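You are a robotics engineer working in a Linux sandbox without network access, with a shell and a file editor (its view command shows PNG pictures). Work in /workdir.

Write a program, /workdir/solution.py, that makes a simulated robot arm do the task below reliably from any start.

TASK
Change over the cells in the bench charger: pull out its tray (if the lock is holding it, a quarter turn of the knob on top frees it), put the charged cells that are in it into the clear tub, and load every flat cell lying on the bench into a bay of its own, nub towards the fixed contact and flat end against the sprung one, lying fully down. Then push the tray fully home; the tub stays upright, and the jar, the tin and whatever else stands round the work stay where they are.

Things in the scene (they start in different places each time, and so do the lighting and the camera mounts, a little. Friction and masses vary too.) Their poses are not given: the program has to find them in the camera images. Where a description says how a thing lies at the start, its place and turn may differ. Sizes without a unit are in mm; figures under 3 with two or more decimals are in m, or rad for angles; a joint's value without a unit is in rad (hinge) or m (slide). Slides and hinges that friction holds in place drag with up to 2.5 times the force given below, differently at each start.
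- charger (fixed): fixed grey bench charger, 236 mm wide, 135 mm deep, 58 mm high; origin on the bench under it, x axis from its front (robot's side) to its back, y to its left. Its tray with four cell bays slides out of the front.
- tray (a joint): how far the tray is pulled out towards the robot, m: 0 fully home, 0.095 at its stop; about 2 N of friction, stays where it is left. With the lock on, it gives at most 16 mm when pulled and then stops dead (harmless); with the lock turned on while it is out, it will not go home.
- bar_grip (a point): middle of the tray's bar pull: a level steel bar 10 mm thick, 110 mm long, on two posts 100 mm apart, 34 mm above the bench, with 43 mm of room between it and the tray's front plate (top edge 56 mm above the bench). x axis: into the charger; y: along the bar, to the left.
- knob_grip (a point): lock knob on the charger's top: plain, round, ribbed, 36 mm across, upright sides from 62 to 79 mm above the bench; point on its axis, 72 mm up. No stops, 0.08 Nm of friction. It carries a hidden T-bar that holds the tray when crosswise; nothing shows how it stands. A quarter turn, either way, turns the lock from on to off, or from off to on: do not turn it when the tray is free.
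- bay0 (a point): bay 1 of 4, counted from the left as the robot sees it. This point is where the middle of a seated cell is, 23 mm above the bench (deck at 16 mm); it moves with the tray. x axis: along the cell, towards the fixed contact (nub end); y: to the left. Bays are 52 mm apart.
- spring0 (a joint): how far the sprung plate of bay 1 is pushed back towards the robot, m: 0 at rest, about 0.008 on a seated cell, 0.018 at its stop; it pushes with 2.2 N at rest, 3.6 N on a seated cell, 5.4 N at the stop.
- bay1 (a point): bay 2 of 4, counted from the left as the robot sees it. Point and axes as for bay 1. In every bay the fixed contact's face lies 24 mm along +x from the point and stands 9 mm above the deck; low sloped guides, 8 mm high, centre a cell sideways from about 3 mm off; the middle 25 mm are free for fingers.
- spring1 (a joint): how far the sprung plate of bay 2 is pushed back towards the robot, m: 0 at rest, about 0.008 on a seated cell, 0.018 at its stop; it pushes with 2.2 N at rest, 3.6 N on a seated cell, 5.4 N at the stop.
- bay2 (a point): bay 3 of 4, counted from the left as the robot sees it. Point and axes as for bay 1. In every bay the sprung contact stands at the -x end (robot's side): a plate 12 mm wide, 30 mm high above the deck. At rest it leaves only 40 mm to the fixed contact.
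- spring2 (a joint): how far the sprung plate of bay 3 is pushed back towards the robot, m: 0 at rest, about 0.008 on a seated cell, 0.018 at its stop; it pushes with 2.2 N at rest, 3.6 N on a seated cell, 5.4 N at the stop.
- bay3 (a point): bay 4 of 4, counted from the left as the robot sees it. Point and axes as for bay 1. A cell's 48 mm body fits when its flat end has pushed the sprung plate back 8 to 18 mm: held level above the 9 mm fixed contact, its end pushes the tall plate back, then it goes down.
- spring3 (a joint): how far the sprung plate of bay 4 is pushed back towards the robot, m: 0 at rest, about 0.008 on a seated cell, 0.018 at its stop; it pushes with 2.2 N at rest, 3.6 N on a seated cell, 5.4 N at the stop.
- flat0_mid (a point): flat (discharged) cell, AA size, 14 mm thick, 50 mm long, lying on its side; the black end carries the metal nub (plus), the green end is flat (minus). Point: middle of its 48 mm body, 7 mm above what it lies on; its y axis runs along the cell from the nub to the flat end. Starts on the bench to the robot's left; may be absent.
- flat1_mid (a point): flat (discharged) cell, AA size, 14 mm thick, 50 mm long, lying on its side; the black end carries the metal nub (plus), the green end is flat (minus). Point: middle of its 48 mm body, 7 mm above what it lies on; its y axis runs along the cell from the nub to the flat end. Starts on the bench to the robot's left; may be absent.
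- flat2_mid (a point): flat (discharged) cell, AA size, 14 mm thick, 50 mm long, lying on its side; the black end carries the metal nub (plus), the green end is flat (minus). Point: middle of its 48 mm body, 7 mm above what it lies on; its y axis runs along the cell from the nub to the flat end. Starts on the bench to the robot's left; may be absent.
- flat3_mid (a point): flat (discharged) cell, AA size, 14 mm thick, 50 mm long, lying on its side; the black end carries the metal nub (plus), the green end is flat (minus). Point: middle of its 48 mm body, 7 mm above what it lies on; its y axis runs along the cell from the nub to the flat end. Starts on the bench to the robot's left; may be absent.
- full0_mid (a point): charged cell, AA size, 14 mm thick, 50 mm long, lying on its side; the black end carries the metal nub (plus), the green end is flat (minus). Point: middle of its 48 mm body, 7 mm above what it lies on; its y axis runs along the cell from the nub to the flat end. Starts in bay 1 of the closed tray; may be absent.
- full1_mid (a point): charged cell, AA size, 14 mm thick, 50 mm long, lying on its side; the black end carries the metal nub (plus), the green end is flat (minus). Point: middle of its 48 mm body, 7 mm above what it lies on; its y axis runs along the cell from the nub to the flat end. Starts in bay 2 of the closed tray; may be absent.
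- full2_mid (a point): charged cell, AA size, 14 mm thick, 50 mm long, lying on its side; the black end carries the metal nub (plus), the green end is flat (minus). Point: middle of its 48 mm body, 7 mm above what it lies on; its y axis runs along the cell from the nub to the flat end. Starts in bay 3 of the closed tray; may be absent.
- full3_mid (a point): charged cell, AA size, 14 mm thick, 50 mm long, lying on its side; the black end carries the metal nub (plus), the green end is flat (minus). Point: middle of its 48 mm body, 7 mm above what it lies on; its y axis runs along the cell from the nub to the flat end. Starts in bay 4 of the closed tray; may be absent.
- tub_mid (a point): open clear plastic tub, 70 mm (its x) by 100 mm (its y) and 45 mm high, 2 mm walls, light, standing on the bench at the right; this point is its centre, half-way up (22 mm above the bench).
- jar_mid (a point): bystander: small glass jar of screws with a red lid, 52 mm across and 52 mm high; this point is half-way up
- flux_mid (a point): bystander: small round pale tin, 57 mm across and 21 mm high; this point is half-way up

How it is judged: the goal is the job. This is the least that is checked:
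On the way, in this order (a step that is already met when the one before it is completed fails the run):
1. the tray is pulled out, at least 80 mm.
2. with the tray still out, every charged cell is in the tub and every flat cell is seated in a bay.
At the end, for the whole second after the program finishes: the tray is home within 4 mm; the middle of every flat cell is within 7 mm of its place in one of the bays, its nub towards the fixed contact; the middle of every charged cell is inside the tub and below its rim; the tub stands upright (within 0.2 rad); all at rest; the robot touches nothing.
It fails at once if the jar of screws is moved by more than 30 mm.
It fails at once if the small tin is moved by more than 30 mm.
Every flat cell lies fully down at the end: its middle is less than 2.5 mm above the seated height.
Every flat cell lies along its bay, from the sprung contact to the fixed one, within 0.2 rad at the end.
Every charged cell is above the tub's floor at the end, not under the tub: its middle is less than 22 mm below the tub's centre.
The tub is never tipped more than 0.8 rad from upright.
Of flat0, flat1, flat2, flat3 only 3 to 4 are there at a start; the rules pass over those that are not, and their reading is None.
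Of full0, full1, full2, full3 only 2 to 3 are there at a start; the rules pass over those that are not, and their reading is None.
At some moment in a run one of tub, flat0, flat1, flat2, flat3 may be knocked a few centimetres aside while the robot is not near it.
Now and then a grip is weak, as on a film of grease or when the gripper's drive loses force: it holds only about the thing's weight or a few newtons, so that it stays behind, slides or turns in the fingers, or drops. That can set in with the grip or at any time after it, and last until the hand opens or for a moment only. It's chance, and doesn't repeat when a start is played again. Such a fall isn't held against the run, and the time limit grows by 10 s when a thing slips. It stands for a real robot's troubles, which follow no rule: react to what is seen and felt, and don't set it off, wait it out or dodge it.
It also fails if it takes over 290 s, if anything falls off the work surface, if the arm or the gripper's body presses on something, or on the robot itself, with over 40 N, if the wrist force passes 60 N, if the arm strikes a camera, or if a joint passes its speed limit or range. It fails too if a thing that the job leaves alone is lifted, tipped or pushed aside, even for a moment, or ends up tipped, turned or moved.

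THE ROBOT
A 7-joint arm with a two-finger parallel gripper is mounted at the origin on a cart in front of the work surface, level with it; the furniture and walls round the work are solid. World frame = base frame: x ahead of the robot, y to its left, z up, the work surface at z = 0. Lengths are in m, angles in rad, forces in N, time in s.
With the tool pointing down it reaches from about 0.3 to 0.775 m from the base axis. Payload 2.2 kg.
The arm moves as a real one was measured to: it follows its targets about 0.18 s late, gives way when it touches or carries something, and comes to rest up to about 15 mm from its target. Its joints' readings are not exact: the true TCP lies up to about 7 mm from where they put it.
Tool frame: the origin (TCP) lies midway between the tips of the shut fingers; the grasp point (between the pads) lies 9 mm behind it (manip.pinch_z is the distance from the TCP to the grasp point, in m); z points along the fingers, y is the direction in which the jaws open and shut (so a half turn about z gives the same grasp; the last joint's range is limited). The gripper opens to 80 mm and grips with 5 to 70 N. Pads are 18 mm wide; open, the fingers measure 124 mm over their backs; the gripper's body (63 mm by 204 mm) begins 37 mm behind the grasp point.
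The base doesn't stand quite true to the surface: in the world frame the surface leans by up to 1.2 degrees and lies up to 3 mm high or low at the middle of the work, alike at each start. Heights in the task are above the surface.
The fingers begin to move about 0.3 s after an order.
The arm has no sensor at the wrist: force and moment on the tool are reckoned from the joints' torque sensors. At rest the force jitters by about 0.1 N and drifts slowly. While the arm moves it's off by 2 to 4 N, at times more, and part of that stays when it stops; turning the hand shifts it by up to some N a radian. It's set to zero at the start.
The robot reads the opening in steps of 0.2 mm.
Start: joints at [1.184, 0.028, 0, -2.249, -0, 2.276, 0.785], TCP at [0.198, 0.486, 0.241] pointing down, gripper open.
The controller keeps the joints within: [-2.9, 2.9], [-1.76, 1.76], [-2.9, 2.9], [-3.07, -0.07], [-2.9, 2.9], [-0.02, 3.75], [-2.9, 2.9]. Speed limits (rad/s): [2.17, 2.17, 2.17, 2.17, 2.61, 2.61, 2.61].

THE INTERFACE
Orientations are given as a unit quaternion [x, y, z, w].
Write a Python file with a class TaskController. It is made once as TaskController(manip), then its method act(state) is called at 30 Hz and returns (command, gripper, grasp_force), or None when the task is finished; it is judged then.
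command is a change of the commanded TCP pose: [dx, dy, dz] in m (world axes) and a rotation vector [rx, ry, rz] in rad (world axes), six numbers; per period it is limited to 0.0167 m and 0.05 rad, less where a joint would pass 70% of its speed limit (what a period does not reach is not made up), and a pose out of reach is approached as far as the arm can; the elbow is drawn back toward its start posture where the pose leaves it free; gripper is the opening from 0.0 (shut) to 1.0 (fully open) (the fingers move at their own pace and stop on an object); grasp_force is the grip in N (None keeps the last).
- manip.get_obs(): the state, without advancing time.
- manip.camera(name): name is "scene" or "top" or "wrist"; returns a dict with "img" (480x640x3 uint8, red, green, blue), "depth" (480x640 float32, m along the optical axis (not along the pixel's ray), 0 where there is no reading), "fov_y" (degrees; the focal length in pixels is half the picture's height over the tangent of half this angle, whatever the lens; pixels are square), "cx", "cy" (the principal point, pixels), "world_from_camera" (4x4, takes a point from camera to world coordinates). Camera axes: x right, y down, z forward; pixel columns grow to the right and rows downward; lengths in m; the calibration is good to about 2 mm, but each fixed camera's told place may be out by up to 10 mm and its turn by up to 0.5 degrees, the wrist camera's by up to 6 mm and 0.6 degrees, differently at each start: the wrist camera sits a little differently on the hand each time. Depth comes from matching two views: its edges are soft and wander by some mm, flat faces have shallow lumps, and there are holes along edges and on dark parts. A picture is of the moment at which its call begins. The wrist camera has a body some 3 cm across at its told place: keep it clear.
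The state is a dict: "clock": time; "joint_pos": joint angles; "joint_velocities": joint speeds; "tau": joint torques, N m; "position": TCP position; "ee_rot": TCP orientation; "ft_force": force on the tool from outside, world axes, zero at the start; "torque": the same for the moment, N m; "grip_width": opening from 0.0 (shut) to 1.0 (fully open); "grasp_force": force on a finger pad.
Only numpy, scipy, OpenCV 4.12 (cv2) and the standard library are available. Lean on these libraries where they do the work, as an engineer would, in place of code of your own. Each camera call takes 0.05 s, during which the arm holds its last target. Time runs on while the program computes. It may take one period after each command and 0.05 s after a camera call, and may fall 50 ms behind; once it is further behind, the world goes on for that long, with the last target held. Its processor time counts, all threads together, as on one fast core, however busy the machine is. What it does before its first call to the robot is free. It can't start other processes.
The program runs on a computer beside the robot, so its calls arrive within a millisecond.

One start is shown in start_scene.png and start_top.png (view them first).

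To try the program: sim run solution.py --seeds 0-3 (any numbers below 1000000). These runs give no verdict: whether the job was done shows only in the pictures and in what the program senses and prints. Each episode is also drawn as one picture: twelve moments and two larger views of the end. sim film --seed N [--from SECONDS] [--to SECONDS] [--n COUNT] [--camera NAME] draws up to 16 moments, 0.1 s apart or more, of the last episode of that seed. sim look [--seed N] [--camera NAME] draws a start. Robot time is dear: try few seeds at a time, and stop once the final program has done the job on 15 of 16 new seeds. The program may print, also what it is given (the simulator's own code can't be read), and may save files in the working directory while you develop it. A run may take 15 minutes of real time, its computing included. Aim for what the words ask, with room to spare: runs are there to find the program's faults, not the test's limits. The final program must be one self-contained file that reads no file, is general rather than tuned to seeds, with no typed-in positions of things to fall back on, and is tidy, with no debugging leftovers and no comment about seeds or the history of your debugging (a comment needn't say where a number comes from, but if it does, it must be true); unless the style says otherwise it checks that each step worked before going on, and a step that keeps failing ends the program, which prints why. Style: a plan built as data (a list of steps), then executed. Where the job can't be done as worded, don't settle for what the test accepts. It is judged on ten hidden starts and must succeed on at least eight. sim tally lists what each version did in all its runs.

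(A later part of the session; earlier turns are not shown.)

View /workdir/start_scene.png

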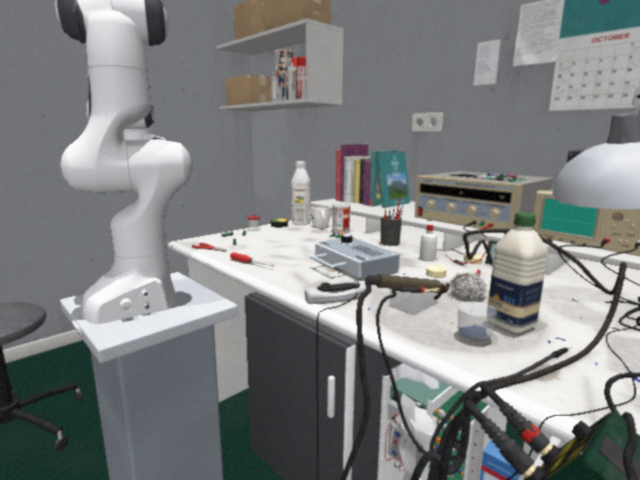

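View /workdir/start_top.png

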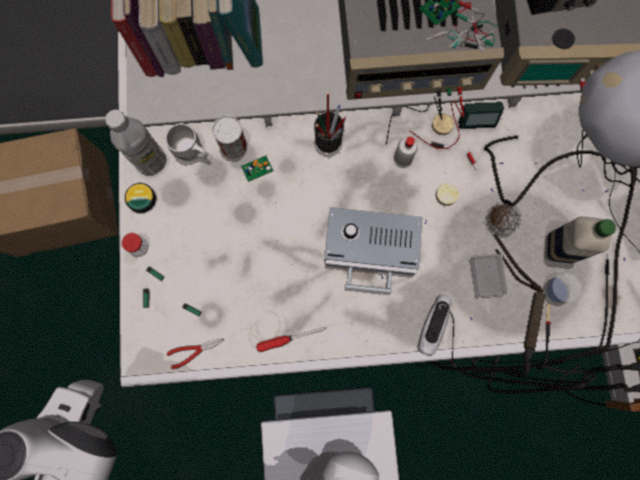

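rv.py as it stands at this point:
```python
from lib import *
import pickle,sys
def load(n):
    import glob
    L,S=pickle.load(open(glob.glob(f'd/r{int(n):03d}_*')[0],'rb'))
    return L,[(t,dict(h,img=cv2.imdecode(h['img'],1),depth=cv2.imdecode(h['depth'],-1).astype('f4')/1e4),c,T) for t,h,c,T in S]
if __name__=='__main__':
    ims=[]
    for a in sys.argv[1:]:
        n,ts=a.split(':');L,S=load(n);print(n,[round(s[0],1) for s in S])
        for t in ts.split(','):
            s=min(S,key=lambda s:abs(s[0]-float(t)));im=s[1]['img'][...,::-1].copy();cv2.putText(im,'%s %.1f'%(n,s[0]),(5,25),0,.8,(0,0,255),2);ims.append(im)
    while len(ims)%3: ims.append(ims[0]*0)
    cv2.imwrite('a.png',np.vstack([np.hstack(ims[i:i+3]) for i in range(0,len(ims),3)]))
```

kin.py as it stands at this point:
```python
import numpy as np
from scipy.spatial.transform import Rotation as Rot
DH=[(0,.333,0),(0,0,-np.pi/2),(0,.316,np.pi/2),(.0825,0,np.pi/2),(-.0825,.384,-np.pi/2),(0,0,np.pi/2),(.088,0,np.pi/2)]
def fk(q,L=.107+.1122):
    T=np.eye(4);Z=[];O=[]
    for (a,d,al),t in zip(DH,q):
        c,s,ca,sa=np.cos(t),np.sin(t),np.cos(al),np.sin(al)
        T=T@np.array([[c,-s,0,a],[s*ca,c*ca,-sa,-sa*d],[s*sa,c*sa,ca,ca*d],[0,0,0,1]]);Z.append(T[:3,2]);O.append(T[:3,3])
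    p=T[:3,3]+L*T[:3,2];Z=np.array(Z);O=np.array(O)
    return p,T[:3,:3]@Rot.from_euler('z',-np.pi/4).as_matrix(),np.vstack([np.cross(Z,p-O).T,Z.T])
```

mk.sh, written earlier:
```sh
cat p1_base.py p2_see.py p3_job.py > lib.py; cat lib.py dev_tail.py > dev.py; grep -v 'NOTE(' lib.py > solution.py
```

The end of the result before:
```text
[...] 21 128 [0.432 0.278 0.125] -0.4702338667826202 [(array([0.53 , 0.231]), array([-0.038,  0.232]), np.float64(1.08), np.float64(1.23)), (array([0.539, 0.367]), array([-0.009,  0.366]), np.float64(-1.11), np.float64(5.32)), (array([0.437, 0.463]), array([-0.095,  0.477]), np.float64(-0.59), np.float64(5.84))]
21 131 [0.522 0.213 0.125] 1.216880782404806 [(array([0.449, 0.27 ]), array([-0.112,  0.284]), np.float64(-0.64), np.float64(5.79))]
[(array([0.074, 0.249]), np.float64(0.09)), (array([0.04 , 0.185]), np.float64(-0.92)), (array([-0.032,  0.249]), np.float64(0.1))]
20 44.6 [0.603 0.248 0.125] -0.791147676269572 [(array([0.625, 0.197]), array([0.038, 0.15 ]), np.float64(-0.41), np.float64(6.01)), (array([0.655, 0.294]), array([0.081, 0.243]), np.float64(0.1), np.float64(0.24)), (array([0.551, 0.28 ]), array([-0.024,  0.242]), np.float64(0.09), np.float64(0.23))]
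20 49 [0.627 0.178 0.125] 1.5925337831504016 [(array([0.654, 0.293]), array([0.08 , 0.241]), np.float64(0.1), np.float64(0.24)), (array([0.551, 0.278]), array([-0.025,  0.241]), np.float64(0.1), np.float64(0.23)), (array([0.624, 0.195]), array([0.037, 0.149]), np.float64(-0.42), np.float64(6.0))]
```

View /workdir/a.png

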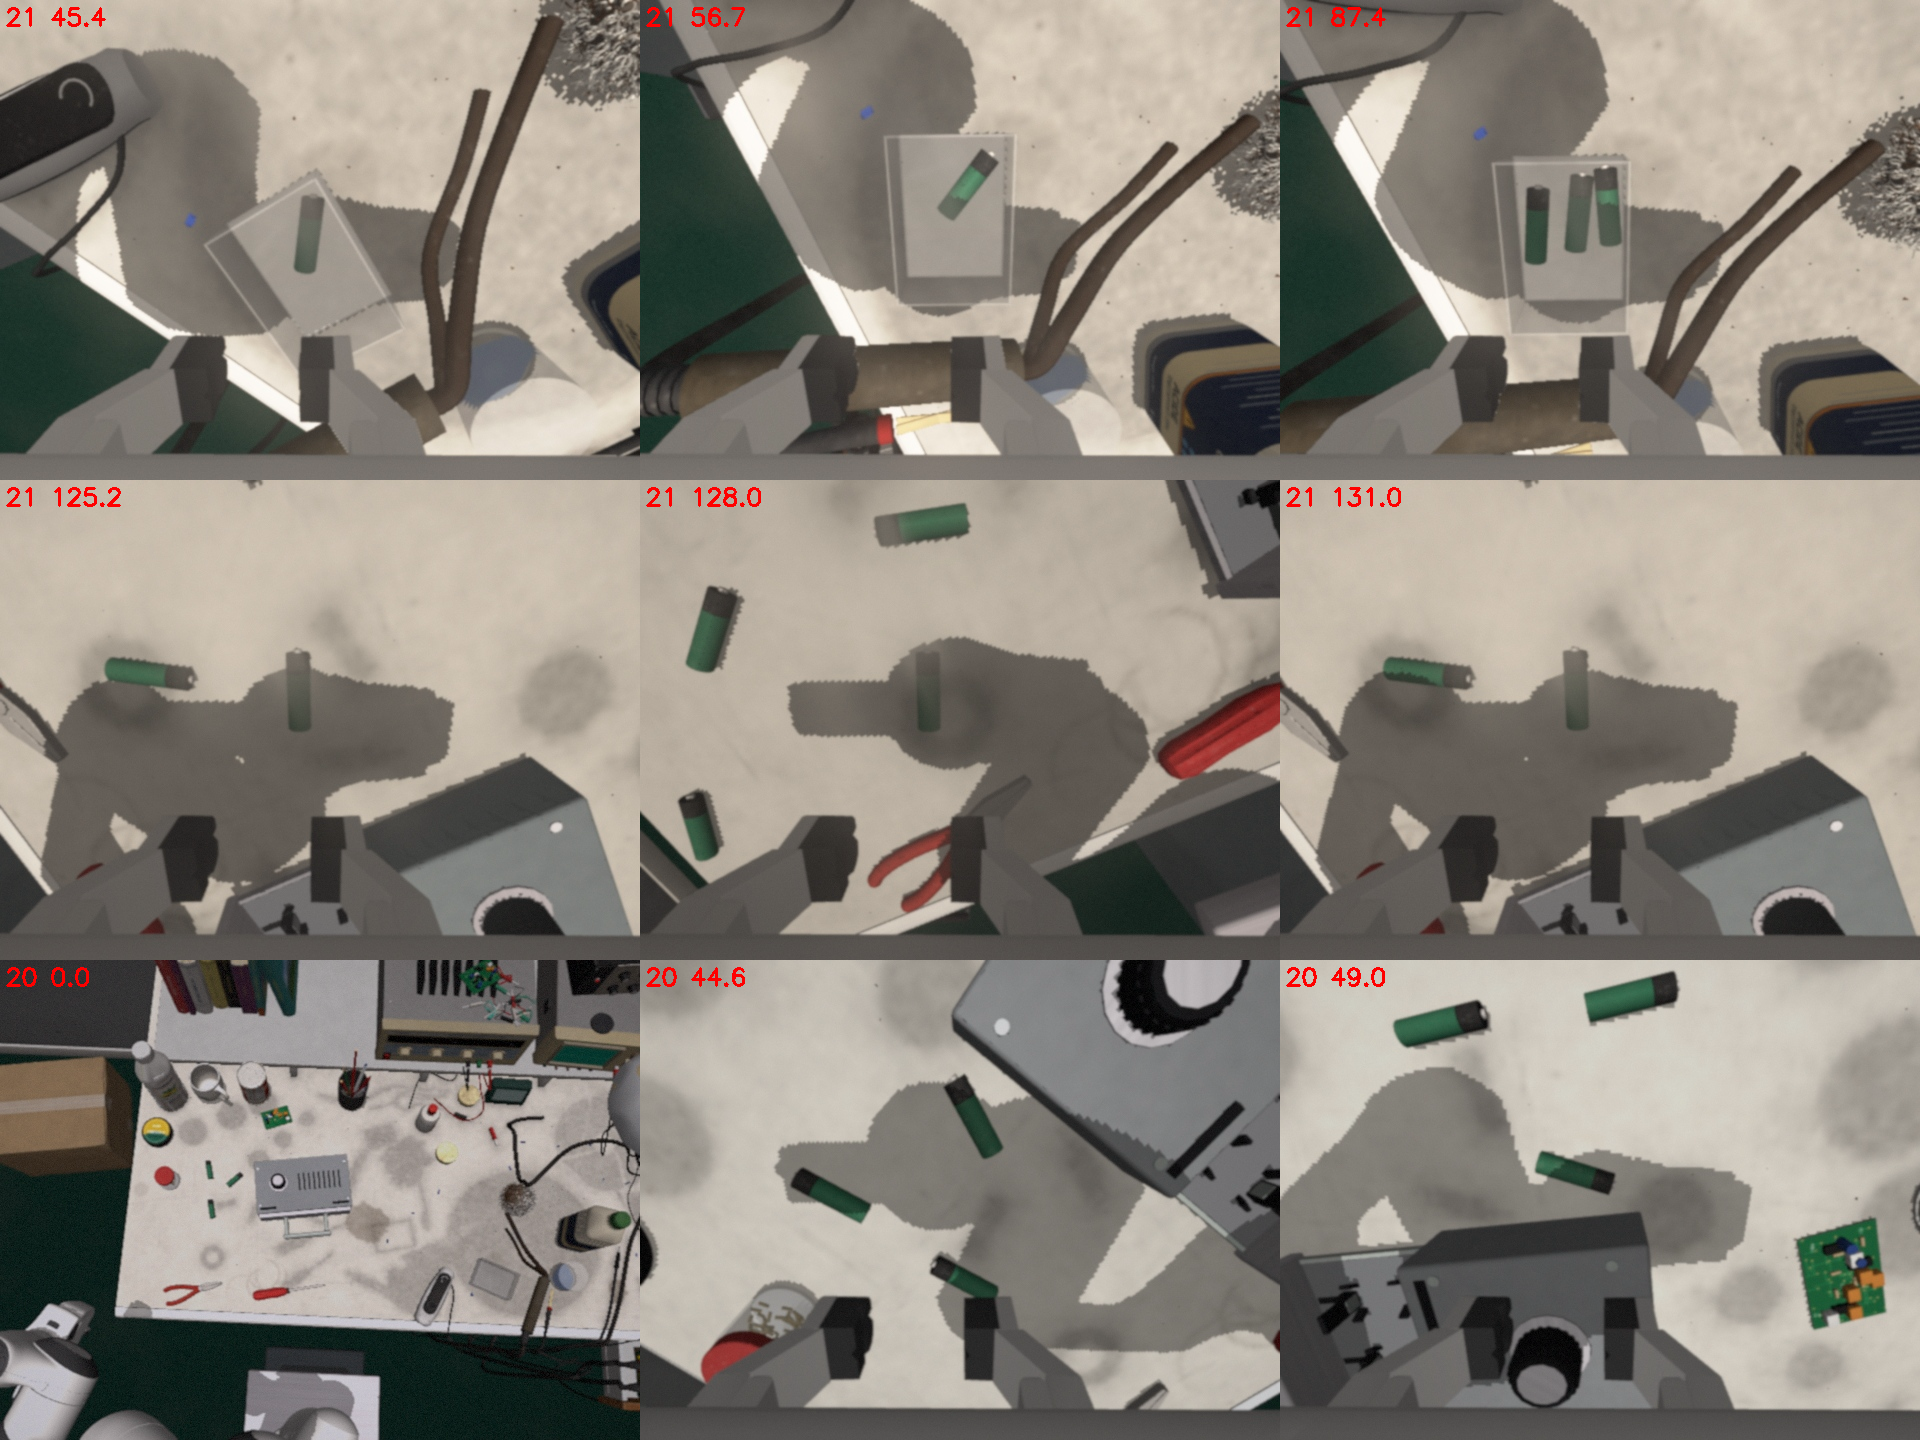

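```bash
cd /workdir; cat > t9.py <<'E'
from rv import *
np.set_printoptions(precision=2,suppress=True,linewidth=200)
ims=[]
for r,t in [(21,125.2),(21,45.4),(21,33),(3,112.1),(17,76.2),(20,0)]:
    s=min(load(r)[1],key=lambda s:abs(s[0]-t));v=View(*s[1:]);im=cv2.GaussianBlur(s[1]['img'],(5,5),1).astype('f4');w=np.median(im[v.band(-.004,.004)],0);im*=w[1]/w
    g=np.minimum(im[...,1]-im[...,0],2.5*(im[...,1]-im[...,2]))
    h=cv2.applyColorMap(np.uint8(np.clip((v.height+.005)/.055,0,1)*255),cv2.COLORMAP_TURBO);h[~v.valid]=0
    ims.append(np.hstack([s[1]['img'][...,::-1],cv2.applyColorMap(np.uint8(np.clip(g/24,0,1)*255),cv2.COLORMAP_JET),h])[40:340])
    if t==125.2: print(np.c_[im[165:256:5,298],g[165:256:5,298],v.height[165:256:5,298]*1e3])
cv2.imwrite('a.png',np.vstack(ims))
from kin import fk
q0=np.array([1.184,.028,0,-2.249,0,2.276,.785]);out=[]
for xy in ((.45,.15),(.65,.2),(.72,.1),(.55,-.2)):
  b=np.arctan2(xy[1],xy[0])
  for rel in (-1.6,-.8,0,.8,1.6,2.4,3.1):
    for lean in (.5,-.5):
        q=np.array([b,.4,0,-2,0,2.4,.785-rel])
        for i in range(200):
            p,R,J=fk(q);e=difference((np.r_[xy,.006],Rotation.from_euler('xyz',[np.pi,-lean*min(i/50,1),b+rel])),(p,Rotation.from_matrix(R)));Ji=np.linalg.pinv(J);q+=.5*Ji@e+.05*(np.eye(7)-Ji@J)@np.r_[0,0,-q[2],0,0,0,0]
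        out.append(np.r_[q,np.linalg.norm(e)*1e3,q[6]-(.785-rel)])
out=np.array(out);print(out.min(0),out.max(0))
E
python3 t9.py
```

View /workdir/a.png

```text
[[182.2  181.   182.72  -4.29   0.33]
 [161.33 161.   164.12  -7.79   8.48]
 [113.88 113.   113.79  -1.97  13.35]
 [109.13 108.   108.32  -1.13  14.67]
 [107.23 107.   107.22  -0.56  13.9 ]
 [ 99.64 100.    99.56   0.36  14.63]
 [ 94.9   98.    96.28   3.1   14.87]
 [ 93.95  98.    96.28   4.05  15.41]
 [ 90.15  95.    91.91   4.85  14.88]
 [ 86.36  92.    89.72   5.64  13.88]
 [ 84.46  90.    87.53   5.54  15.12]
 [ 80.66  86.    83.15   5.34  14.34]
 [ 77.82  85.    80.96   7.18  15.1 ]
 [ 74.02  82.    77.68   7.98  14.63]
 [ 71.17  79.    74.4    7.83  14.08]
 [ 67.38  75.    70.02   7.62  14.58]
 [ 62.63  71.    65.65   8.37  14.8 ]
 [ 67.38  73.    68.93   5.62  11.94]
 [ 93.95  93.    94.09  -2.74  -0.01]]
[-68.71 -20.57  -2.22 -32.1  -54.66 -17.57  -2.35   0.    -0.99] [  1.17  14.39   4.65   5.95   1.73  17.5   12.5  292.63  12.52]
```

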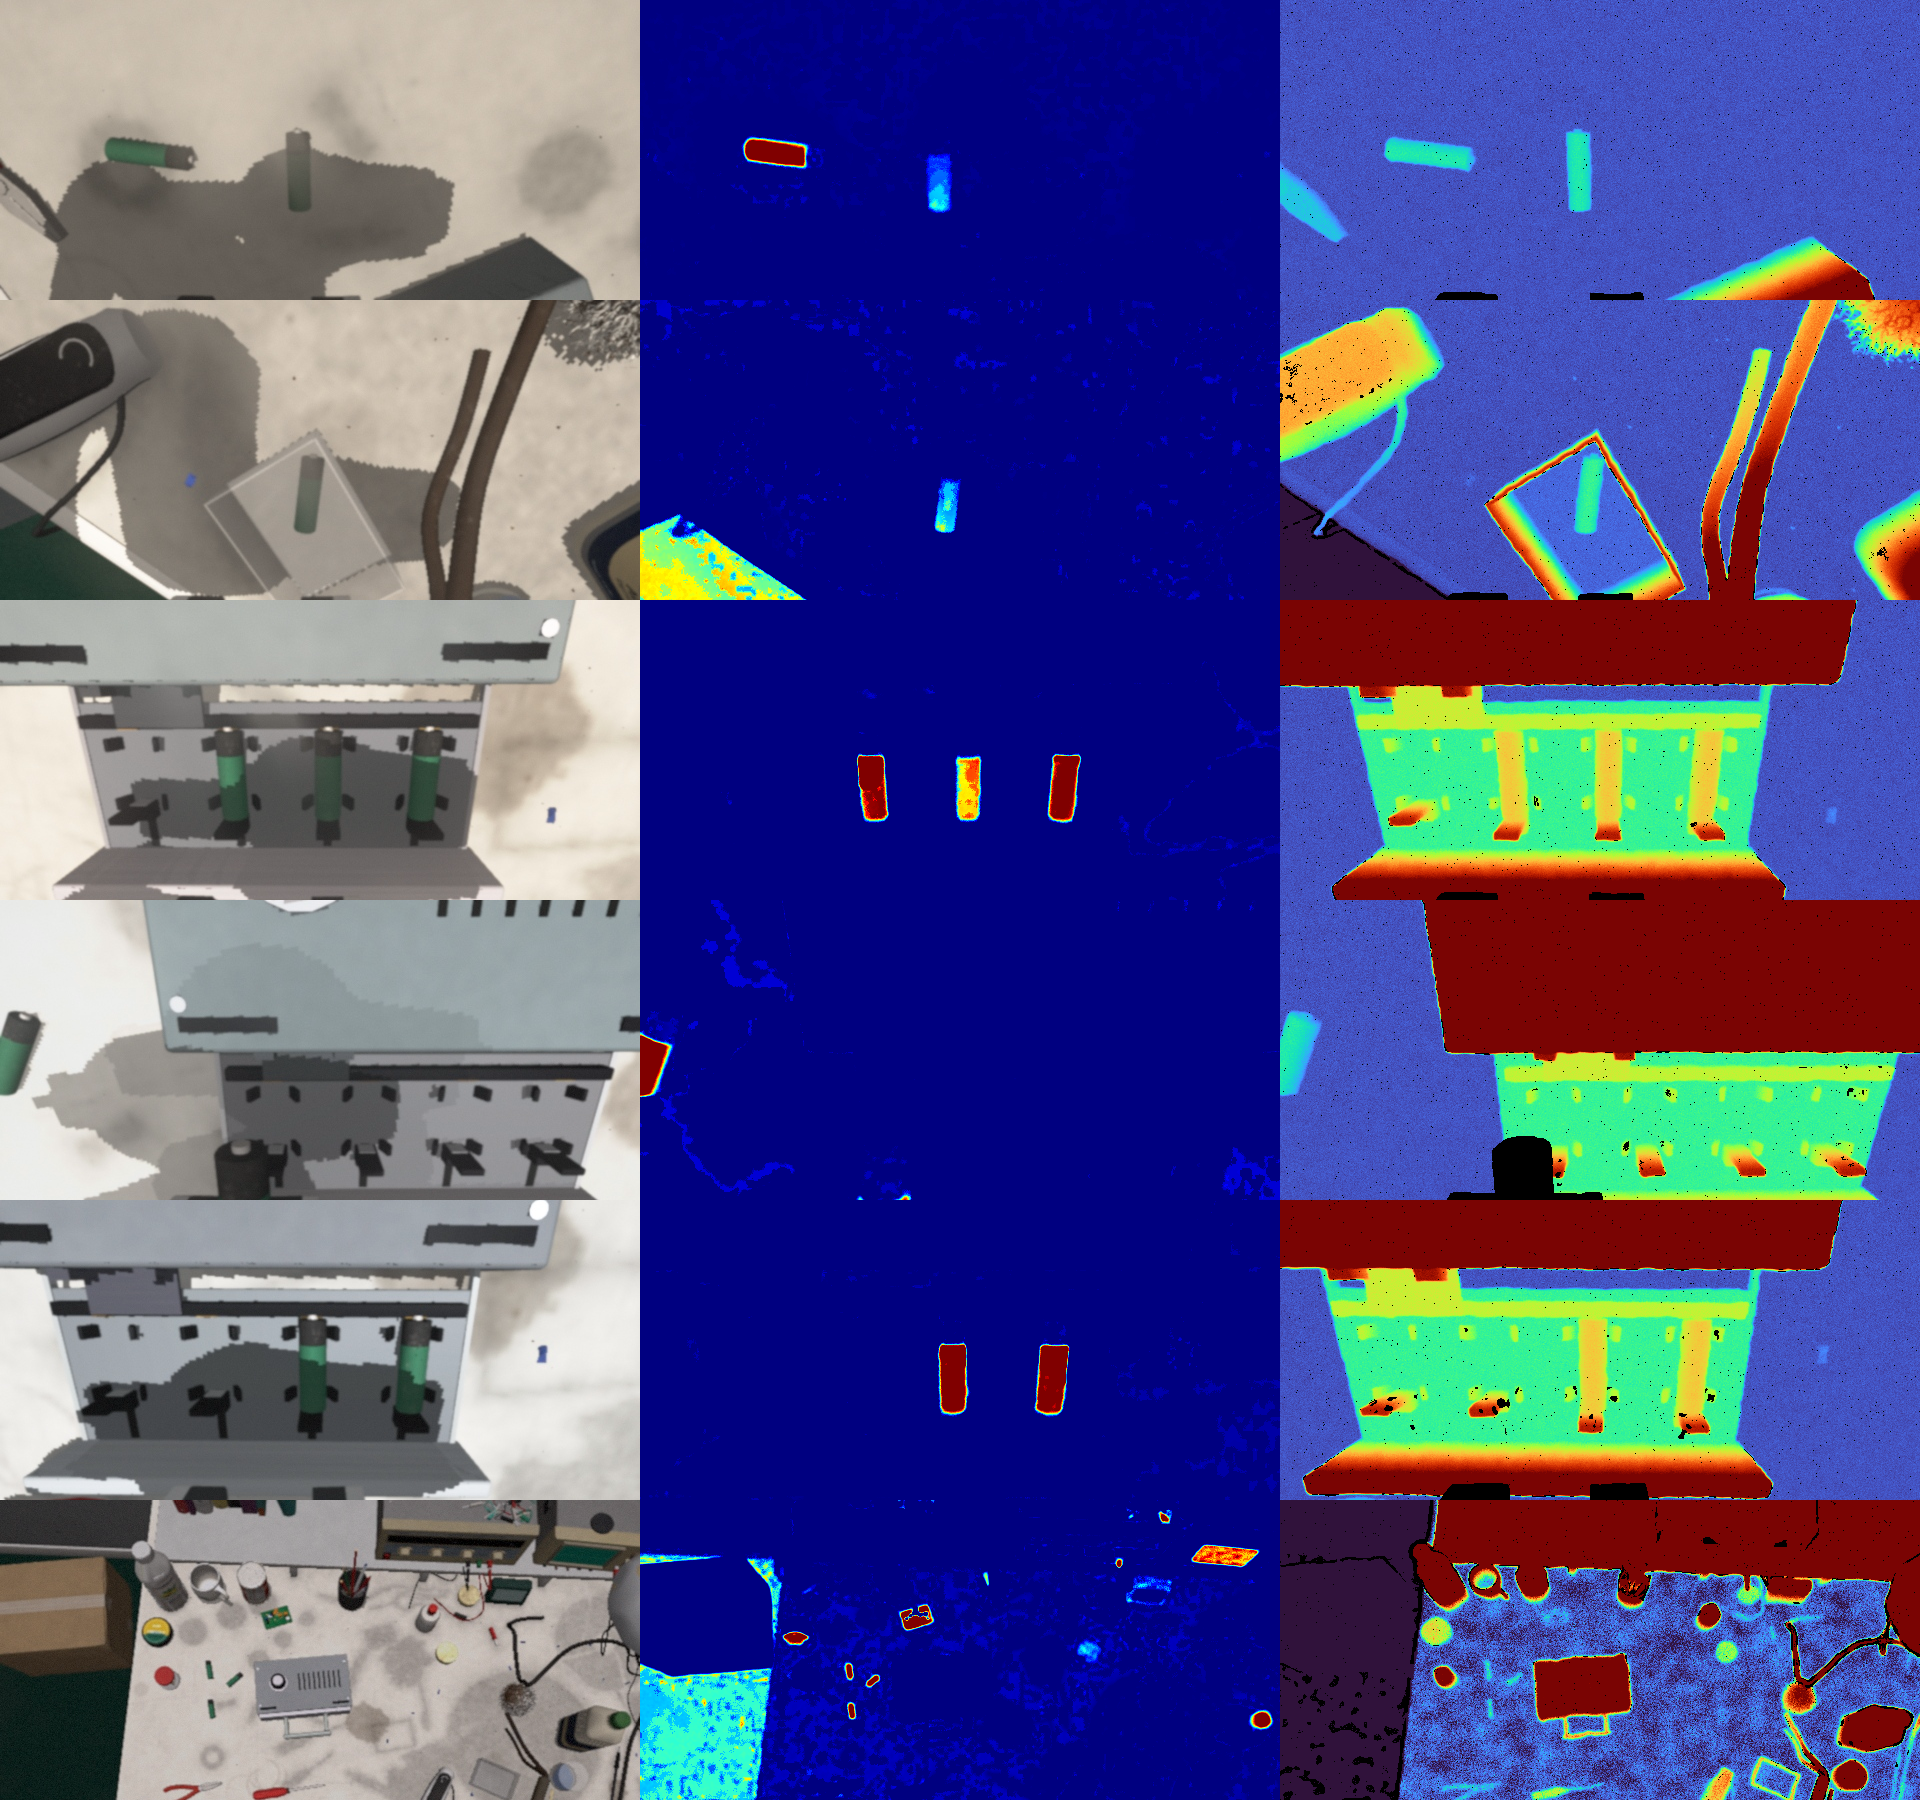

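```bash
cd /workdir; cat p1_base.py; cat mk.sh dev_tail.py
```

```bash
cd /workdir; cat p2_see.py
```

```bash
cd /workdir; head -c 29000 p3_job.py
```

```bash
cd /workdir; tail -c +29001 p3_job.py; cat rv.py t7.py t4.py t9.py
```

```text
"""Change over the cells in the bench charger.

The overhead camera gives the layout; the wrist camera, calibrated against the fingers, measures
each thing from close by just before it is touched. The job is a list of steps (make_plan), each
of which checks its own result and is tried again a few times before the program gives up.

Lengths are in m and angles in rad. Poses are in the bench frame: the world frame, tilted and
shifted so that the bench is z = 0. A "height" is measured from the bench as one picture shows it.
"""
from collections import deque
from dataclasses import dataclass
from functools import partial
from itertools import product
from typing import Callable

import cv2
import numpy as np
from scipy import ndimage
from scipy.spatial import KDTree
from scipy.spatial.transform import Rotation

cv2.setNumThreads(1)

# ---------------------------------------------------------------- the robot

DT = 1 / 30
MAX_OPENING = 0.080
LAG_TICKS = 7
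MAX_STEP, MAX_TURN = 0.016, 0.048
# Link length, offset and twist of each joint (modified Denavit-Hartenberg), and flange to TCP.
LINKS = [(0, 0.333, 0), (0, 0, -np.pi / 2), (0, 0.316, np.pi / 2), (0.0825, 0, np.pi / 2),
         (-0.0825, 0.384, -np.pi / 2), (0, 0, np.pi / 2), (0.088, 0, np.pi / 2)]
TOOL_LENGTH = 0.2192
# The arm's compliance, joint friction and torque bias, approximated from logged motions.
JOINT_STIFFNESS = np.diag([40.0, 37, 50, 38, 35, 41, 10])
TOOL_STIFFNESS = np.diag([340.0, 340, 340, 25, 25, 25])
JOINT_FRICTION = np.array([0, 1.15, 0, 1.4, 0, 0.68, 0.65])
JOINT_BIAS = np.array([0, -0.45, 0, -0.22, 0, 0.13, -0.27])
TRIM_GAIN, FEEDBACK_GAIN = 1.8, 0.4
# Hand yaw, counted from the TCP's bearing, that keeps the last joint well inside its range.
YAW_RANGE = (-1.9, 3.45)
REACH = (0.30, 0.775)
# Tool-frame x of the pads' side that faces the wrist camera, and z of their upper face.
PAD_SIDE, PAD_TOP = 0.0086, -0.0183

# ---------------------------------------------------------------- the things

CHARGER_DEPTH, CHARGER_WIDTH, CHARGER_HEIGHT = 0.135, 0.236, 0.058
BAR_HEIGHT, BAR_RADIUS = 0.034, 0.005
KNOB_DIAMETER, KNOB_GRIP_HEIGHT = 0.036, 0.065
TRAY_TRAVEL, DECK_HEIGHT = 0.095, 0.016
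# The tray's frame lies midway between the bay points; x of its front plate's inner face and its bar.
PLATE_X, BAR_X = -0.048, -0.1045
BAY_PITCH = 0.052
BAY_Y = BAY_PITCH * np.array([1.5, 0.5, -0.5, -1.5])
SPRING_FORCE = 4.3  # of a sprung plate that is pushed back far enough for a cell to go in
CELL_LENGTH, CELL_RADIUS = 0.048, 0.007
BLACK_STARTS = 0.011  # from a cell's middle to where its black end begins
TUB_SIZE, TUB_HEIGHT = (0.100, 0.070), 0.045
# Centre and half width of the square that covers the arm's reach on its right, where the tub is sought.
RIGHT_SIDE = np.array([0.54, -0.32]), 0.32


class Failed(Exception):
    """A step did not do what it was meant to."""


# ================================================================ geometry

def wrap(angle):
    return (angle + np.pi) % (2 * np.pi) - np.pi


def heading(yaw):
    return np.array([np.cos(yaw), np.sin(yaw)])


def densest(values, half_width):
    """The mean of the most crowded stretch of the values."""
    values = np.sort(values)
    counts = np.searchsorted(values, values + 2 * half_width) - np.arange(len(values))
    first = counts.argmax()
    return float(values[first:first + counts[first]].mean())


@dataclass
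class Frame:
    """A place and a direction on the bench."""
    xy: np.ndarray
    yaw: float

    def axes(self):
        return np.array([heading(self.yaw), heading(self.yaw + np.pi / 2)])

    def at(self, x, y=0.0):
        return self.xy + np.array([x, y]) @ self.axes()

    def moved(self, x, y=0.0, turn=0.0):
        return Frame(self.at(x, y), self.yaw + turn)

    def local(self, points):
        return (np.asarray(points)[..., :2] - self.xy) @ self.axes().T


def wrist_yaw(frame):
    """The frame's yaw, unwound into the last joint's range; None if the hand cannot take it."""
    bearing = np.arctan2(frame.xy[1], frame.xy[0])
    turn = (frame.yaw - bearing - YAW_RANGE[0]) % (2 * np.pi) + YAW_RANGE[0]
    return bearing + turn if turn <= YAW_RANGE[1] else None


def jacobian(joints):
    pose, axes, origins = np.eye(4), [], []
    for (length, offset, twist), angle in zip(LINKS, joints):
        c, s, ct, st = np.cos(angle), np.sin(angle), np.cos(twist), np.sin(twist)
        pose = pose @ np.array([[c, -s, 0, length], [s * ct, c * ct, -st, -st * offset],
                                [s * st, c * st, ct, ct * offset], [0, 0, 0, 1]])
        axes.append(pose[:3, 2])
        origins.append(pose[:3, 3])
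    tcp = origins[-1] + TOOL_LENGTH * axes[-1]
    return np.vstack([np.cross(axes, tcp - np.array(origins)).T, np.transpose(axes)])


def difference(pose, other):
    """The shift and rotation vector that take the other (position, rotation) to this one."""
    return np.r_[pose[0] - other[0], (pose[1] * other[1].inv()).as_rotvec()]


def displaced(pose, change):
    return pose[0] + change[:3], Rotation.from_rotvec(change[3:]) * pose[1]


# ================================================================ motion

class Arm:
    """Keeps the hand pointing down at the bench and servos it onto a goal (x, y, z, yaw).

    The motions are generators that yield one robot command per control period.
    """

    def __init__(self, state, bench):
        self.state = state
        self.bench = bench
        self.tilt = Rotation.from_matrix(bench[:3, :3])
        self.sent = self.measured()
        x_axis = (self.tilt.inv() * self.sent[1]).apply([1, 0, 0])
        self.goal = np.r_[self.position, np.arctan2(x_axis[1], x_axis[0])]
        self.trail = deque([self.sent] * LAG_TICKS, maxlen=LAG_TICKS)
        self.trim = np.zeros(6)
        self.boost = np.zeros(6)
        self.push = np.zeros(3)  # a force that the hand is expected to have to exert
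        self.opening, self.grip_force = MAX_OPENING, 20.0

    def measured(self):
        return np.array(self.state["position"]), Rotation.from_quat(self.state["ee_rot"])

    @property
    def position(self):
        return (self.state["position"] - self.bench[:3, 3]) @ self.bench[:3, :3]

    @property
    def force(self):
        return self.state["ft_force"] @ self.bench[:3, :3]

    @property
    def gap(self):
        return self.state["grip_width"] * MAX_OPENING

    def goal_pose(self):
        return (self.bench[:3, :3] @ self.goal[:3] + self.bench[:3, 3],
                self.tilt * Rotation.from_euler("xz", [np.pi, self.goal[3]]))

    def tick(self, compliant=False):
        """One command. Friction is fed forward; unless compliant, the error left is integrated."""
        goal = self.goal_pose()
        error = difference(self.trail[0], self.measured())
        velocity = difference(goal, self.trail[-1]) / DT
        travelling = np.linalg.norm(difference(goal, self.trail[0]) * [1, 1, 1, .1, .1, .1]) > 0.004
        self.trail.append(goal)
        if compliant:
            error[:5] = 0
        if not travelling:
            self.trim += TRIM_GAIN * DT * np.clip(error, -0.01, 0.01)

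        jac = jacobian(self.state["joint_pos"])
        wanted = np.linalg.pinv(jac) @ (0.3 * velocity + error)
        torque = JOINT_BIAS + JOINT_FRICTION * np.clip(wanted / 0.001, -1, 1)
        torque += jac[:3].T @ self.tilt.apply(self.push)
        stiffness = JOINT_STIFFNESS + jac.T @ TOOL_STIFFNESS @ jac
        boost = jac @ np.linalg.solve(stiffness, torque) + FEEDBACK_GAIN * np.clip(error, -0.02, 0.02)
        self.boost += 0.6 * (boost - self.boost)

        change = difference(displaced(goal, self.trim + self.boost), self.sent)
        change /= max(1, np.linalg.norm(change[:3]) / MAX_STEP, np.linalg.norm(change[3:]) / MAX_TURN)
        self.sent = displaced(self.sent, change)
        return change, self.opening / MAX_OPENING, self.grip_force

    def wait(self, seconds, compliant=False, until=None):
        for _ in range(round(seconds / DT)):
            yield self.tick(compliant)
            if until and until():
                return

    def move(self, xy=None, z=None, yaw=None, speed=0.45, compliant=False, until=None):
        """A straight, smooth move at the given peak speed. True if `until` cut it short."""
        start, end = self.goal.copy(), self.goal.copy()
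        for index, value in ((slice(0, 2), xy), (2, z), (3, yaw)):
            if value is not None:
                end[index] = value
        distance = np.linalg.norm(end[:3] - start[:3])
        turn = end[3] - start[3]
        swing = np.arctan2(end[1], end[0]) - np.arctan2(start[1], start[0])
        seconds = max(np.pi / 2 * max(distance / speed, abs(turn) / 1.25, abs(turn - swing) / 1.45),
                      2.2 * np.sqrt(distance), 0.2)
        ticks = int(np.ceil(seconds / DT))
        for i in range(1, ticks + 1):
            self.goal = start + (end - start) * (1 - np.cos(np.pi * i / ticks)) / 2
            yield self.tick(compliant)
            if until and until():
                return True
        return False

    def settle(self, tolerance=0.001, timeout=1.5):
        """Wait until the hand rests at its goal. False if it does not get there."""
        recent = deque(maxlen=4)
        for _ in range(round(timeout / DT)):
            yield self.tick()
            error = difference(self.goal_pose(), self.measured()) * [1, 1, 1, .06, .06, .06]
            recent.append(error)
            if (len(recent) == recent.maxlen and np.linalg.norm(error) < tolerance
                    and np.linalg.norm(error - recent[0]) < tolerance / 2):
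                return True
        return False

    def relax(self):
        """Stop pressing: take the place where the hand is as its goal."""
        self.goal[:3] = self.position
        self.push = np.zeros(3)
        self.trail.extend([self.goal_pose()] * LAG_TICKS)

    def fingers(self, opening, force=None, compliant=True):
        """Open or shut the fingers and wait until they have stopped."""
        self.opening = opening
        self.grip_force = force or self.grip_force
        yield from self.wait(0.4, compliant)
        gaps = deque(maxlen=4)
        for _ in range(round(1.5 / DT)):
            yield self.tick(compliant)
            gaps.append(self.gap)
            if len(gaps) == gaps.maxlen and np.ptp(gaps) < 0.0003:
                return


# ================================================================ pictures

def rigid(rotation, position):
    matrix = np.eye(4)
    matrix[:3, :3], matrix[:3, 3] = rotation.as_matrix(), position
    return matrix


def tool_pose(state):
    return rigid(Rotation.from_quat(state["ee_rot"]), state["position"])


def focal_length(shot):
    return shot["depth"].shape[0] / 2 / np.tan(np.radians(shot["fov_y"]) / 2)


def back_project(shot, camera):
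    """The point that each pixel shows, in the frame in which the camera's pose is given."""
    depth, focal = shot["depth"], focal_length(shot)
    x = ((np.arange(depth.shape[1]) - shot["cx"]) / focal).astype(np.float32)
    y = ((np.arange(depth.shape[0]) - shot["cy"]) / focal).astype(np.float32)
    return cv2.transform(cv2.merge([depth * x, depth * y[:, None], depth]), camera[:3])


def fit_bench(points):
    """Coefficients of z = ax + by + c for the lowest broad surface near z = 0."""
    points = points[abs(points[:, 2]) < 0.03].astype(float)
    if len(points) < 50:
        return np.zeros(3)
    design = np.c_[points[:, :2], np.ones(len(points))]
    plane = np.array([0, 0, np.percentile(points[:, 2], 20)])
    for band in (0.007, 0.005, 0.003, 0.0025):
        near = abs(points[:, 2] - design @ plane) < band
        plane = np.linalg.lstsq(design[near], points[near, 2], rcond=None)[0]
    return plane


def find_bench(shot):
    """world_from_bench, from the overhead picture."""
    points = back_project(shot, shot["world_from_camera"])[::4, ::4].reshape(-1, 3)
    reach = np.hypot(points[:, 0], points[:, 1])
    a, b, c = fit_bench(points[(points[:, 0] > REACH[0]) & (reach < REACH[1])])
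    return rigid(Rotation.align_vectors([[-a, -b, 1]], [[0, 0, 1]])[0], [0, 0, c])


def calibrate_wrist(shot, told):
    """tool_from_camera, corrected so that the open fingers' pads are seen where they are."""
    points = back_project(shot, told)[(shot["depth"] > 0) & (shot["depth"] < 0.14)]
    corners = []
    for side in (-1, 1):
        pad = points[(abs(side * points[:, 1] - 0.043) < 0.013) & (points[:, 2] > PAD_TOP - 0.01)]
        if len(pad) < 200:
            raise Failed("the wrist camera does not see the open fingers")
        x = densest(pad[:, 0], 0.0008)
        pad = pad[pad[:, 0] < x - 0.003]
        z = densest(pad[:, 2], 0.0008)
        corners.append([x, densest(pad[pad[:, 2] > z + 0.002, 1], 0.0008), z])
    turn = Rotation.align_vectors([[0, 1, 0]], [np.subtract(corners[1], corners[0])])[0]
    return rigid(turn, [PAD_SIDE, 0, PAD_TOP] - turn.apply(np.mean(corners, axis=0))) @ told


cat p1_base.py p2_see.py p3_job.py > lib.py; cat lib.py dev_tail.py > dev.py; grep -v 'NOTE(' lib.py > solution.py

import pickle, os, traceback, time
np.set_printoptions(precision=2,suppress=True,linewidth=200)
SHOTS=[];LOG=[];J=[None]
def now(): return J[0].arm.state['clock'] if J[0] else 0
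def NOTE(*a): print('      %.1f'%now(),*[np.round(x,3) if isinstance(x,(float,np.floating)) else x for x in a])
_V=View.__init__
def _vi(s,shot,camera,tool=None): SHOTS.append((now(),shot,camera,tool)); _V(s,shot,camera,tool)
View.__init__=_vi
def spy(name,fmt):
    f=globals()[name]
    def g(*a,**k):
        r=f(*a,**k); NOTE(name,fmt(r)); return r
    globals()[name]=g
spy('find_held_cell',lambda r:r and '%.1f %.1f %.3f %s'%(r.ahead*1e3,r.above*1e3,r.slope,r.nub_ahead))
spy('choose_grip',lambda r:r)
_TC=TaskController
class TaskController(_TC):
    def act(s,st):
        try: c=_TC.act(s,st)
        except Exception: print(traceback.format_exc()); c=None
        J[0]=s.job
        if s.job: a=s.job.arm; LOG.append(dict(st,goal=a.goal.copy(),pos=a.position,trim=a.trim.copy(),opening=a.opening))
        if c is None:
            n='d/r%03d_%d.pkl'%(len([f for f in os.listdir('d') if f.startswith('r')]),os.getpid()%1000); print(n, 'out %.1f'%(s.job.tray_out*1e3) if s.job else '')
            pickle.dump((LOG,[(t,dict(h,img=cv2.imencode('.jpg',h['img'],[1,97])[1],depth=cv2.imencode('.png',np.uint16(np.clip(h['depth'],0,3)*1e4))[1]),c_,T) for t,h,c_,T in SHOTS]),open(n,'wb'))
        return c
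```

```text
class View:
    """One picture as points in the bench frame, with their heights above the bench."""

    def __init__(self, shot, camera, tool=None):
        self.shot, self.camera = shot, camera
        self.points = back_project(shot, camera)
        self.valid = shot["depth"] > 0
        if tool is not None:
            self.in_tool = cv2.transform(self.points, np.linalg.inv(tool)[:3])
            x, y, z = cv2.split(self.in_tool)
            hand = self.valid & (x < 0.04) & ((z < 0.006) | ((z < 0.035) & (abs(y) < 0.009)))
            self.valid &= cv2.dilate(hand.astype(np.uint8), np.ones((7, 7), np.uint8)) == 0
        self.plane = fit_bench(self.points[::6, ::6][self.valid[::6, ::6]])
        self.height = self.points[..., 2] - self.bench_z(self.points)

        image = cv2.GaussianBlur(shot["img"], (3, 3), 0.8)
        bench = image[::6, ::6][self.band(-0.004, 0.004)[::6, ::6] & (image[::6, ::6].max(axis=-1) < 250)]
        white = np.median(bench, axis=0) + 1 if len(bench) > 100 else np.ones(3)
        red, green, blue = cv2.split(image * (white[1] / white).astype(np.float32))
        # The floor beyond the bench's edge is green too.
        above_floor = cv2.medianBlur(((shot["depth"] > 0) & (self.height > -0.01)).astype(np.uint8), 5)
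        self.green = (green > 1.2 * red + 4) & (green > 1.05 * blue + 2) & (above_floor > 0)
        self.brightness = green

    def bench_z(self, xy):
        return xy[..., 0] * self.plane[0] + xy[..., 1] * self.plane[1] + self.plane[2]

    def band(self, low, high):
        return self.valid & (self.height > low) & (self.height < high)

    def cloud(self, mask):
        """(x, y, height) of the chosen pixels."""
        return np.c_[self.points[mask][:, :2], self.height[mask]]

    def obstacles(self, min_height):
        """The highest point in each 2 mm square, leaving out the smeared points along edges."""
        depth = cv2.medianBlur(self.shot["depth"], 3)
        step = cv2.morphologyEx(depth, cv2.MORPH_GRADIENT, np.ones((3, 3), np.uint8))
        points = self.cloud(self.band(min_height, 0.45) & (step < 0.018 * depth))
        points = points[np.argsort(-points[:, 2])]
        squares = np.floor(points[:, :2] / 0.002).astype(np.int64)
        return points[np.unique(squares[:, 0] * 10 ** 6 + squares[:, 1], return_index=True)[1]]

    def cast(self, rows, columns, z):
        """Where the rays of these pixels meet the level z."""
        focal = focal_length(self.shot)
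        rays = np.c_[(columns - self.shot["cx"]) / focal, (rows - self.shot["cy"]) / focal,
                     np.ones(len(rows))] @ self.camera[:3, :3].T
        return self.camera[:2, 3] + rays[:, :2] * ((z - self.camera[2, 3]) / rays[:, 2:])

    def pixels(self, points):
        """Rows and columns at which the points appear."""
        local = (points - self.camera[:3, 3]) @ self.camera[:3, :3]
        spots = local[:, :2] / local[:, 2:] * focal_length(self.shot) + [self.shot["cx"], self.shot["cy"]]
        columns, rows = np.clip(spots.round(), 0, np.subtract(self.valid.shape[::-1], 1)).astype(int).T
        return rows, columns


def blobs(mask, min_pixels):
    """Rows and columns of each connected part of the mask."""
    _, labels, stats, _ = cv2.connectedComponentsWithStats(mask.astype(np.uint8))
    for label, (left, top, width, height, area) in enumerate(stats):
        if label and area >= min_pixels:
            rows, columns = np.nonzero(labels[top:top + height, left:left + width] == label)
            yield rows + top, columns + left


def bounding_box(xy):
    """Frame (x along the short side, away from the robot) and size of the points' rectangle."""
    centre, size, degrees = cv2.minAreaRect(xy.astype(np.float32))
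    yaw = np.radians(degrees if size[0] < size[1] else degrees + 90)
    return Frame(np.array(centre), wrap(2 * yaw) / 2), np.sort(size)


def find_charger(view):
    """The frame of the charger's top, which includes the front plate of the closed tray."""
    band = view.band(CHARGER_HEIGHT - 0.009, CHARGER_HEIGHT + 0.009)
    top = cv2.medianBlur(band.astype(np.uint8), 5)
    for blob in blobs(cv2.morphologyEx(top, cv2.MORPH_OPEN, np.ones((7, 7), np.uint8)), 2000):
        frame, size = bounding_box(view.points[blob][band[blob], :2])
        if np.allclose(size, [CHARGER_DEPTH, CHARGER_WIDTH], atol=0.025):
            return frame
    raise Failed("the charger is not in view")


def find_knob(view, charger):
    top = view.cloud(view.band(CHARGER_HEIGHT + 0.019, CHARGER_HEIGHT + 0.03))
    top = top[(abs(charger.local(top)) < [0.05, 0.1]).all(axis=1), :2]
    if len(top) < 200:
        raise Failed("the knob is not in view")
    top = top[np.linalg.norm(top - np.median(top, axis=0), axis=1) < 0.7 * KNOB_DIAMETER]
    return np.percentile(top, [2, 98], axis=0).mean(axis=0)


def find_bar(view, charger):
    """The middle of the bar pull, wherever the tray stands."""
    x, y = charger.local(view.cloud(view.band(BAR_HEIGHT, BAR_HEIGHT + 0.009))).T
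    x = x[(abs(y) < 0.04) & (x < -CHARGER_DEPTH / 2 - 0.035) & (x > -CHARGER_DEPTH / 2 - 0.165)]
    if len(x) < 50:
        raise Failed("the tray's bar is not in view")
    return charger.at(densest(x, BAR_RADIUS))


def find_tray(view, guess):
    """The open tray's frame, the height of its deck, and how far it is out.

    The front plate's inner face gives x and the direction, the sprung plates give y.
    """
    points = view.cloud(view.band(DECK_HEIGHT - 0.006, CHARGER_HEIGHT + 0.006))
    height = points[:, 2]
    x, y = guess.local(points).T
    face = (abs(x - PLATE_X) < 0.018) & (abs(y) < 0.1) & (height > 0.033) & (height < 0.051)
    if face.sum() < 200:
        raise Failed("the open tray is not in view")
    line = [0, densest(x[face], 0.002)]
    for band in (0.005, 0.002):
        near = face & (abs(x - np.polyval(line, y)) < band)
        line = np.polyfit(y[near], x[near], 1)
    tray = guess.moved(line[1] - PLATE_X, turn=-np.arctan(line[0]))

    x, y = tray.local(points).T
    plates = (x > -0.036) & (x < -0.012) & (abs(y) < 0.1) & (abs(height - 0.044) < 0.004)
    deck = (abs(x) < 0.035) & (abs(y) < 0.095) & (abs(height - DECK_HEIGHT) < 0.004)
    lid = (x > 0) & (abs(y) < 0.1) & (height > CHARGER_HEIGHT - 0.004)
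    if min(plates.sum(), deck.sum(), lid.sum()) < 30:
        raise Failed("the tray's bays are not in view")
    phase = np.angle(np.exp(2j * np.pi * (y[plates] - BAY_Y[0]) / BAY_PITCH).sum())
    tray = tray.moved(0, phase / (2 * np.pi) * BAY_PITCH)
    front = np.percentile(x[lid & (x < x[lid].min() + 0.02)], 5) - 0.001
    return tray, np.median(height[deck]), front - PLATE_X


def find_tub(view, centre, half_width, wall_height):
    """The tub (x along its long side) within a square, by matching its rim to the height map."""
    cell = 0.002
    size = round(2 * half_width / cell)
    points = view.cloud(view.band(-0.01, TUB_HEIGHT + 0.007))
    index = ((points[:, :2] - centre + half_width) / cell).astype(int)
    inside = ((index >= 0) & (index < size)).all(axis=1)
    heights = np.zeros((size, size), np.float32)
    np.maximum.at(heights, tuple(index[inside].T), points[inside, 2].astype(np.float32))
    walls = np.clip(cv2.dilate(heights, np.ones((2, 2), np.uint8)) / wall_height * 2 - 1, 0, 1)

    reach = 38
    grid = (np.moveaxis(np.mgrid[-reach:reach + 1, -reach:reach + 1], 0, -1)) * cell
    best = (0, None)
    for yaw in np.radians(np.arange(0, 180, 5)):
        outside = (abs(Frame(np.zeros(2), yaw).local(grid)) - np.divide(TUB_SIZE, 2)).max(axis=-1)
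        rim, beside = abs(outside + 0.001) < 0.0025, abs(abs(outside + 0.001) - 0.011) < 0.003
        template = (rim / rim.sum() - beside / beside.sum()).astype(np.float32)
        _, score, _, (column, row) = cv2.minMaxLoc(cv2.matchTemplate(walls, template, cv2.TM_CCORR))
        if score > best[0]:
            best = score, Frame(centre - half_width + (np.array([row, column]) + reach) * cell, yaw)
    return best[1] if best[0] > 0.35 else None


@dataclass
class Cell:
    """A cell that lies in view: its middle, with x towards the nub, and how its axis lies."""
    frame: Frame
    height: float
    slope: float


def spot_cells(view):
    """Rough frames of the cells within reach in the overhead picture, where they are small."""
    frames = []
    low = view.height < CHARGER_HEIGHT + 0.02
    for blob in blobs(view.green, 15):
        surface = view.valid[blob] & low[blob] & (view.height[blob] > -0.008)
        if surface.mean() < 0.6:
            continue
        z = np.median(view.points[blob][surface, 2])
        outline = view.cast(*blob, z)
        spread, axes = np.linalg.eigh(np.cov(outline.T))
        width, length = np.sqrt(12 * np.maximum(spread, 0))
        frame = Frame(outline.mean(axis=0), np.arctan2(axes[1, 1], axes[0, 1]))
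        if not (width < 0.018 and 0.02 < length < 0.048 and np.linalg.norm(frame.xy) < REACH[1]):
            continue
        past_ends = [np.array([[*frame.at(sign * s), z] for s in np.linspace(0.016, 0.028, 5)])
                     for sign in (1, -1)]
        ahead, behind = (view.brightness[view.pixels(probes)].mean() for probes in past_ends)
        frames.append(frame.moved(0, turn=np.pi * (behind < ahead)).moved(0.005))
    return frames


def find_cells(view):
    """The cells that are wholly in a wrist picture, from their green parts."""
    cells = []
    for blob in blobs(view.green, 150):
        whole = measure_cell(view, blob)
        cells += [whole] if whole else [measure_cell(view, part) for part in split_at_ridges(view, blob)]
    return [cell for cell in cells if cell]


def split_at_ridges(view, blob):
    """Cells that touch make one green patch: share its pixels out among the ridges in it."""
    rows, columns = blob
    height = np.zeros(view.valid.shape, np.float32)
    height[blob] = np.where(view.valid[blob], view.height[blob], 0)
    height = cv2.medianBlur(height, 5)
    crest = (height > CELL_RADIUS) & (height > cv2.dilate(height, np.ones((15, 15), np.uint8)) - 0.0013)
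    ridges = [np.column_stack(ridge) for ridge in blobs(crest, 60)]
    if not 1 < len(ridges) < 5:
        return []
    owner = np.argmin([KDTree(ridge).query(np.c_[rows, columns])[0] for ridge in ridges], axis=0)
    return [(rows[owner == i], columns[owner == i]) for i in np.unique(owner)]


def measure_cell(view, blob):
    surface = view.valid[blob] & (view.height[blob] > -0.005) & (view.height[blob] < 0.08)
    cut_off = any(index.min() < 2 or index.max() > size - 3 for index, size in zip(blob, view.valid.shape))
    if cut_off or surface.mean() < 0.5:
        return None
    points = np.c_[view.points[blob][surface, :2], view.height[blob][surface]]
    middle = np.median(points, axis=0)
    bench = view.bench_z(middle)
    top = np.percentile(points[:, 2], 85)

    # Cast onto the level of the axis, the outline of a cylinder is symmetric about the axis.
    outline = view.cast(*blob, bench + max(top - CELL_RADIUS, CELL_RADIUS))
    box, (width, length) = bounding_box(outline)
    if not (0.009 < width < 0.022 and 0.026 < length < 0.048):
        return None
    frame = box.moved(0, turn=np.pi / 2)
    along, across = frame.local(outline).T
    core = abs(along) < 0.3 * length
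    if core.sum() < 20:
        return None
    lean, shift = np.polyfit(along[core], across[core], 1)
    frame = frame.moved(0, shift, np.arctan(lean))

    along, across = frame.local(points).T
    ridge = (abs(across) < 0.003) & (abs(along) < 0.35 * length)
    if ridge.sum() < 8:
        return None
    slope, top = np.polyfit(along[ridge], points[ridge, 2], 1)
    crest = (abs(across) < 0.003) & (points[:, 2] > top + slope * along - 0.004)
    ends = np.percentile(along[crest], [0.5, 99.5])

    # At the nub end the cell goes on past the green. Its darkness counts for less than its
    # height, because shadows and the black sprung plate are dark too.
    scores = []
    for sign, end in zip((-1, 1), ends):
        probes = np.array([[*frame.at(s, t), bench + top + slope * s] for t in (-0.002, 0, 0.002)
                           for s in end + sign * np.linspace(0.004, 0.009, 6)])
        spots = view.pixels(probes)
        dark = view.brightness[spots] < np.median(view.brightness[blob])
        level = abs(view.points[spots][:, 2] - probes[:, 2]) < 0.003
        scores.append(np.where(view.valid[spots], level, 0.5).mean() + 0.25 * dark.mean())
    NOTE('scores',scores) if 0 else SC.append(np.round(scores,2))  # NOTE(
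    if max(scores) < 0.55 or np.ptp(scores) < 0.2:
        return None
    sign, end = ((-1, ends[0]), (1, ends[1]))[np.argmax(scores)]
    centre = end - sign * BLACK_STARTS
    frame = frame.moved(centre, turn=np.pi * (sign < 0))
    return Cell(frame, top + slope * centre - CELL_RADIUS, sign * slope)


@dataclass
class HeldCell:
    """How a cell sits between the pads: its middle ahead of and above the TCP, and its slope."""
    ahead: float
    above: float
    slope: float
    nub_ahead: bool

    def loadable(self):
        """Level, nub ahead, and gripped where the fingers will fit between a bay's guides."""
        return (self.nub_ahead and abs(self.slope) < 0.09 and -0.0095 < self.ahead < 0.0005
                and 0.001 < self.above < 0.0085)


def find_held_cell(view):
    x, y, z = cv2.split(view.in_tool)
    between = (view.shot["depth"] > 0) & (abs(y) < 0.003) & (np.hypot(x, z + 0.005) < 0.045)
    green, other = (np.c_[x[mask], -z[mask]] for mask in (between & view.green, between & ~view.green))
    if len(green) < 80:
        return None
    dx, dz, *ridge = cv2.fitLine(green, cv2.DIST_L1, 0, 1e-5, 1e-3).ravel()
    line = Frame(np.array(ridge), wrap(2 * np.arctan2(dz, dx)) / 2)
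    along, off = line.local(green).T
    end = np.percentile(along[abs(off) < 0.003], 99.5)
    black = (abs(line.local(other) - [end + 0.007, 0]) < [0.003, 0.002]).all(axis=1)
    return HeldCell(*line.at(end - BLACK_STARTS, -CELL_RADIUS), line.yaw, black.sum() > 30)
SC=[]  # NOTE(
```

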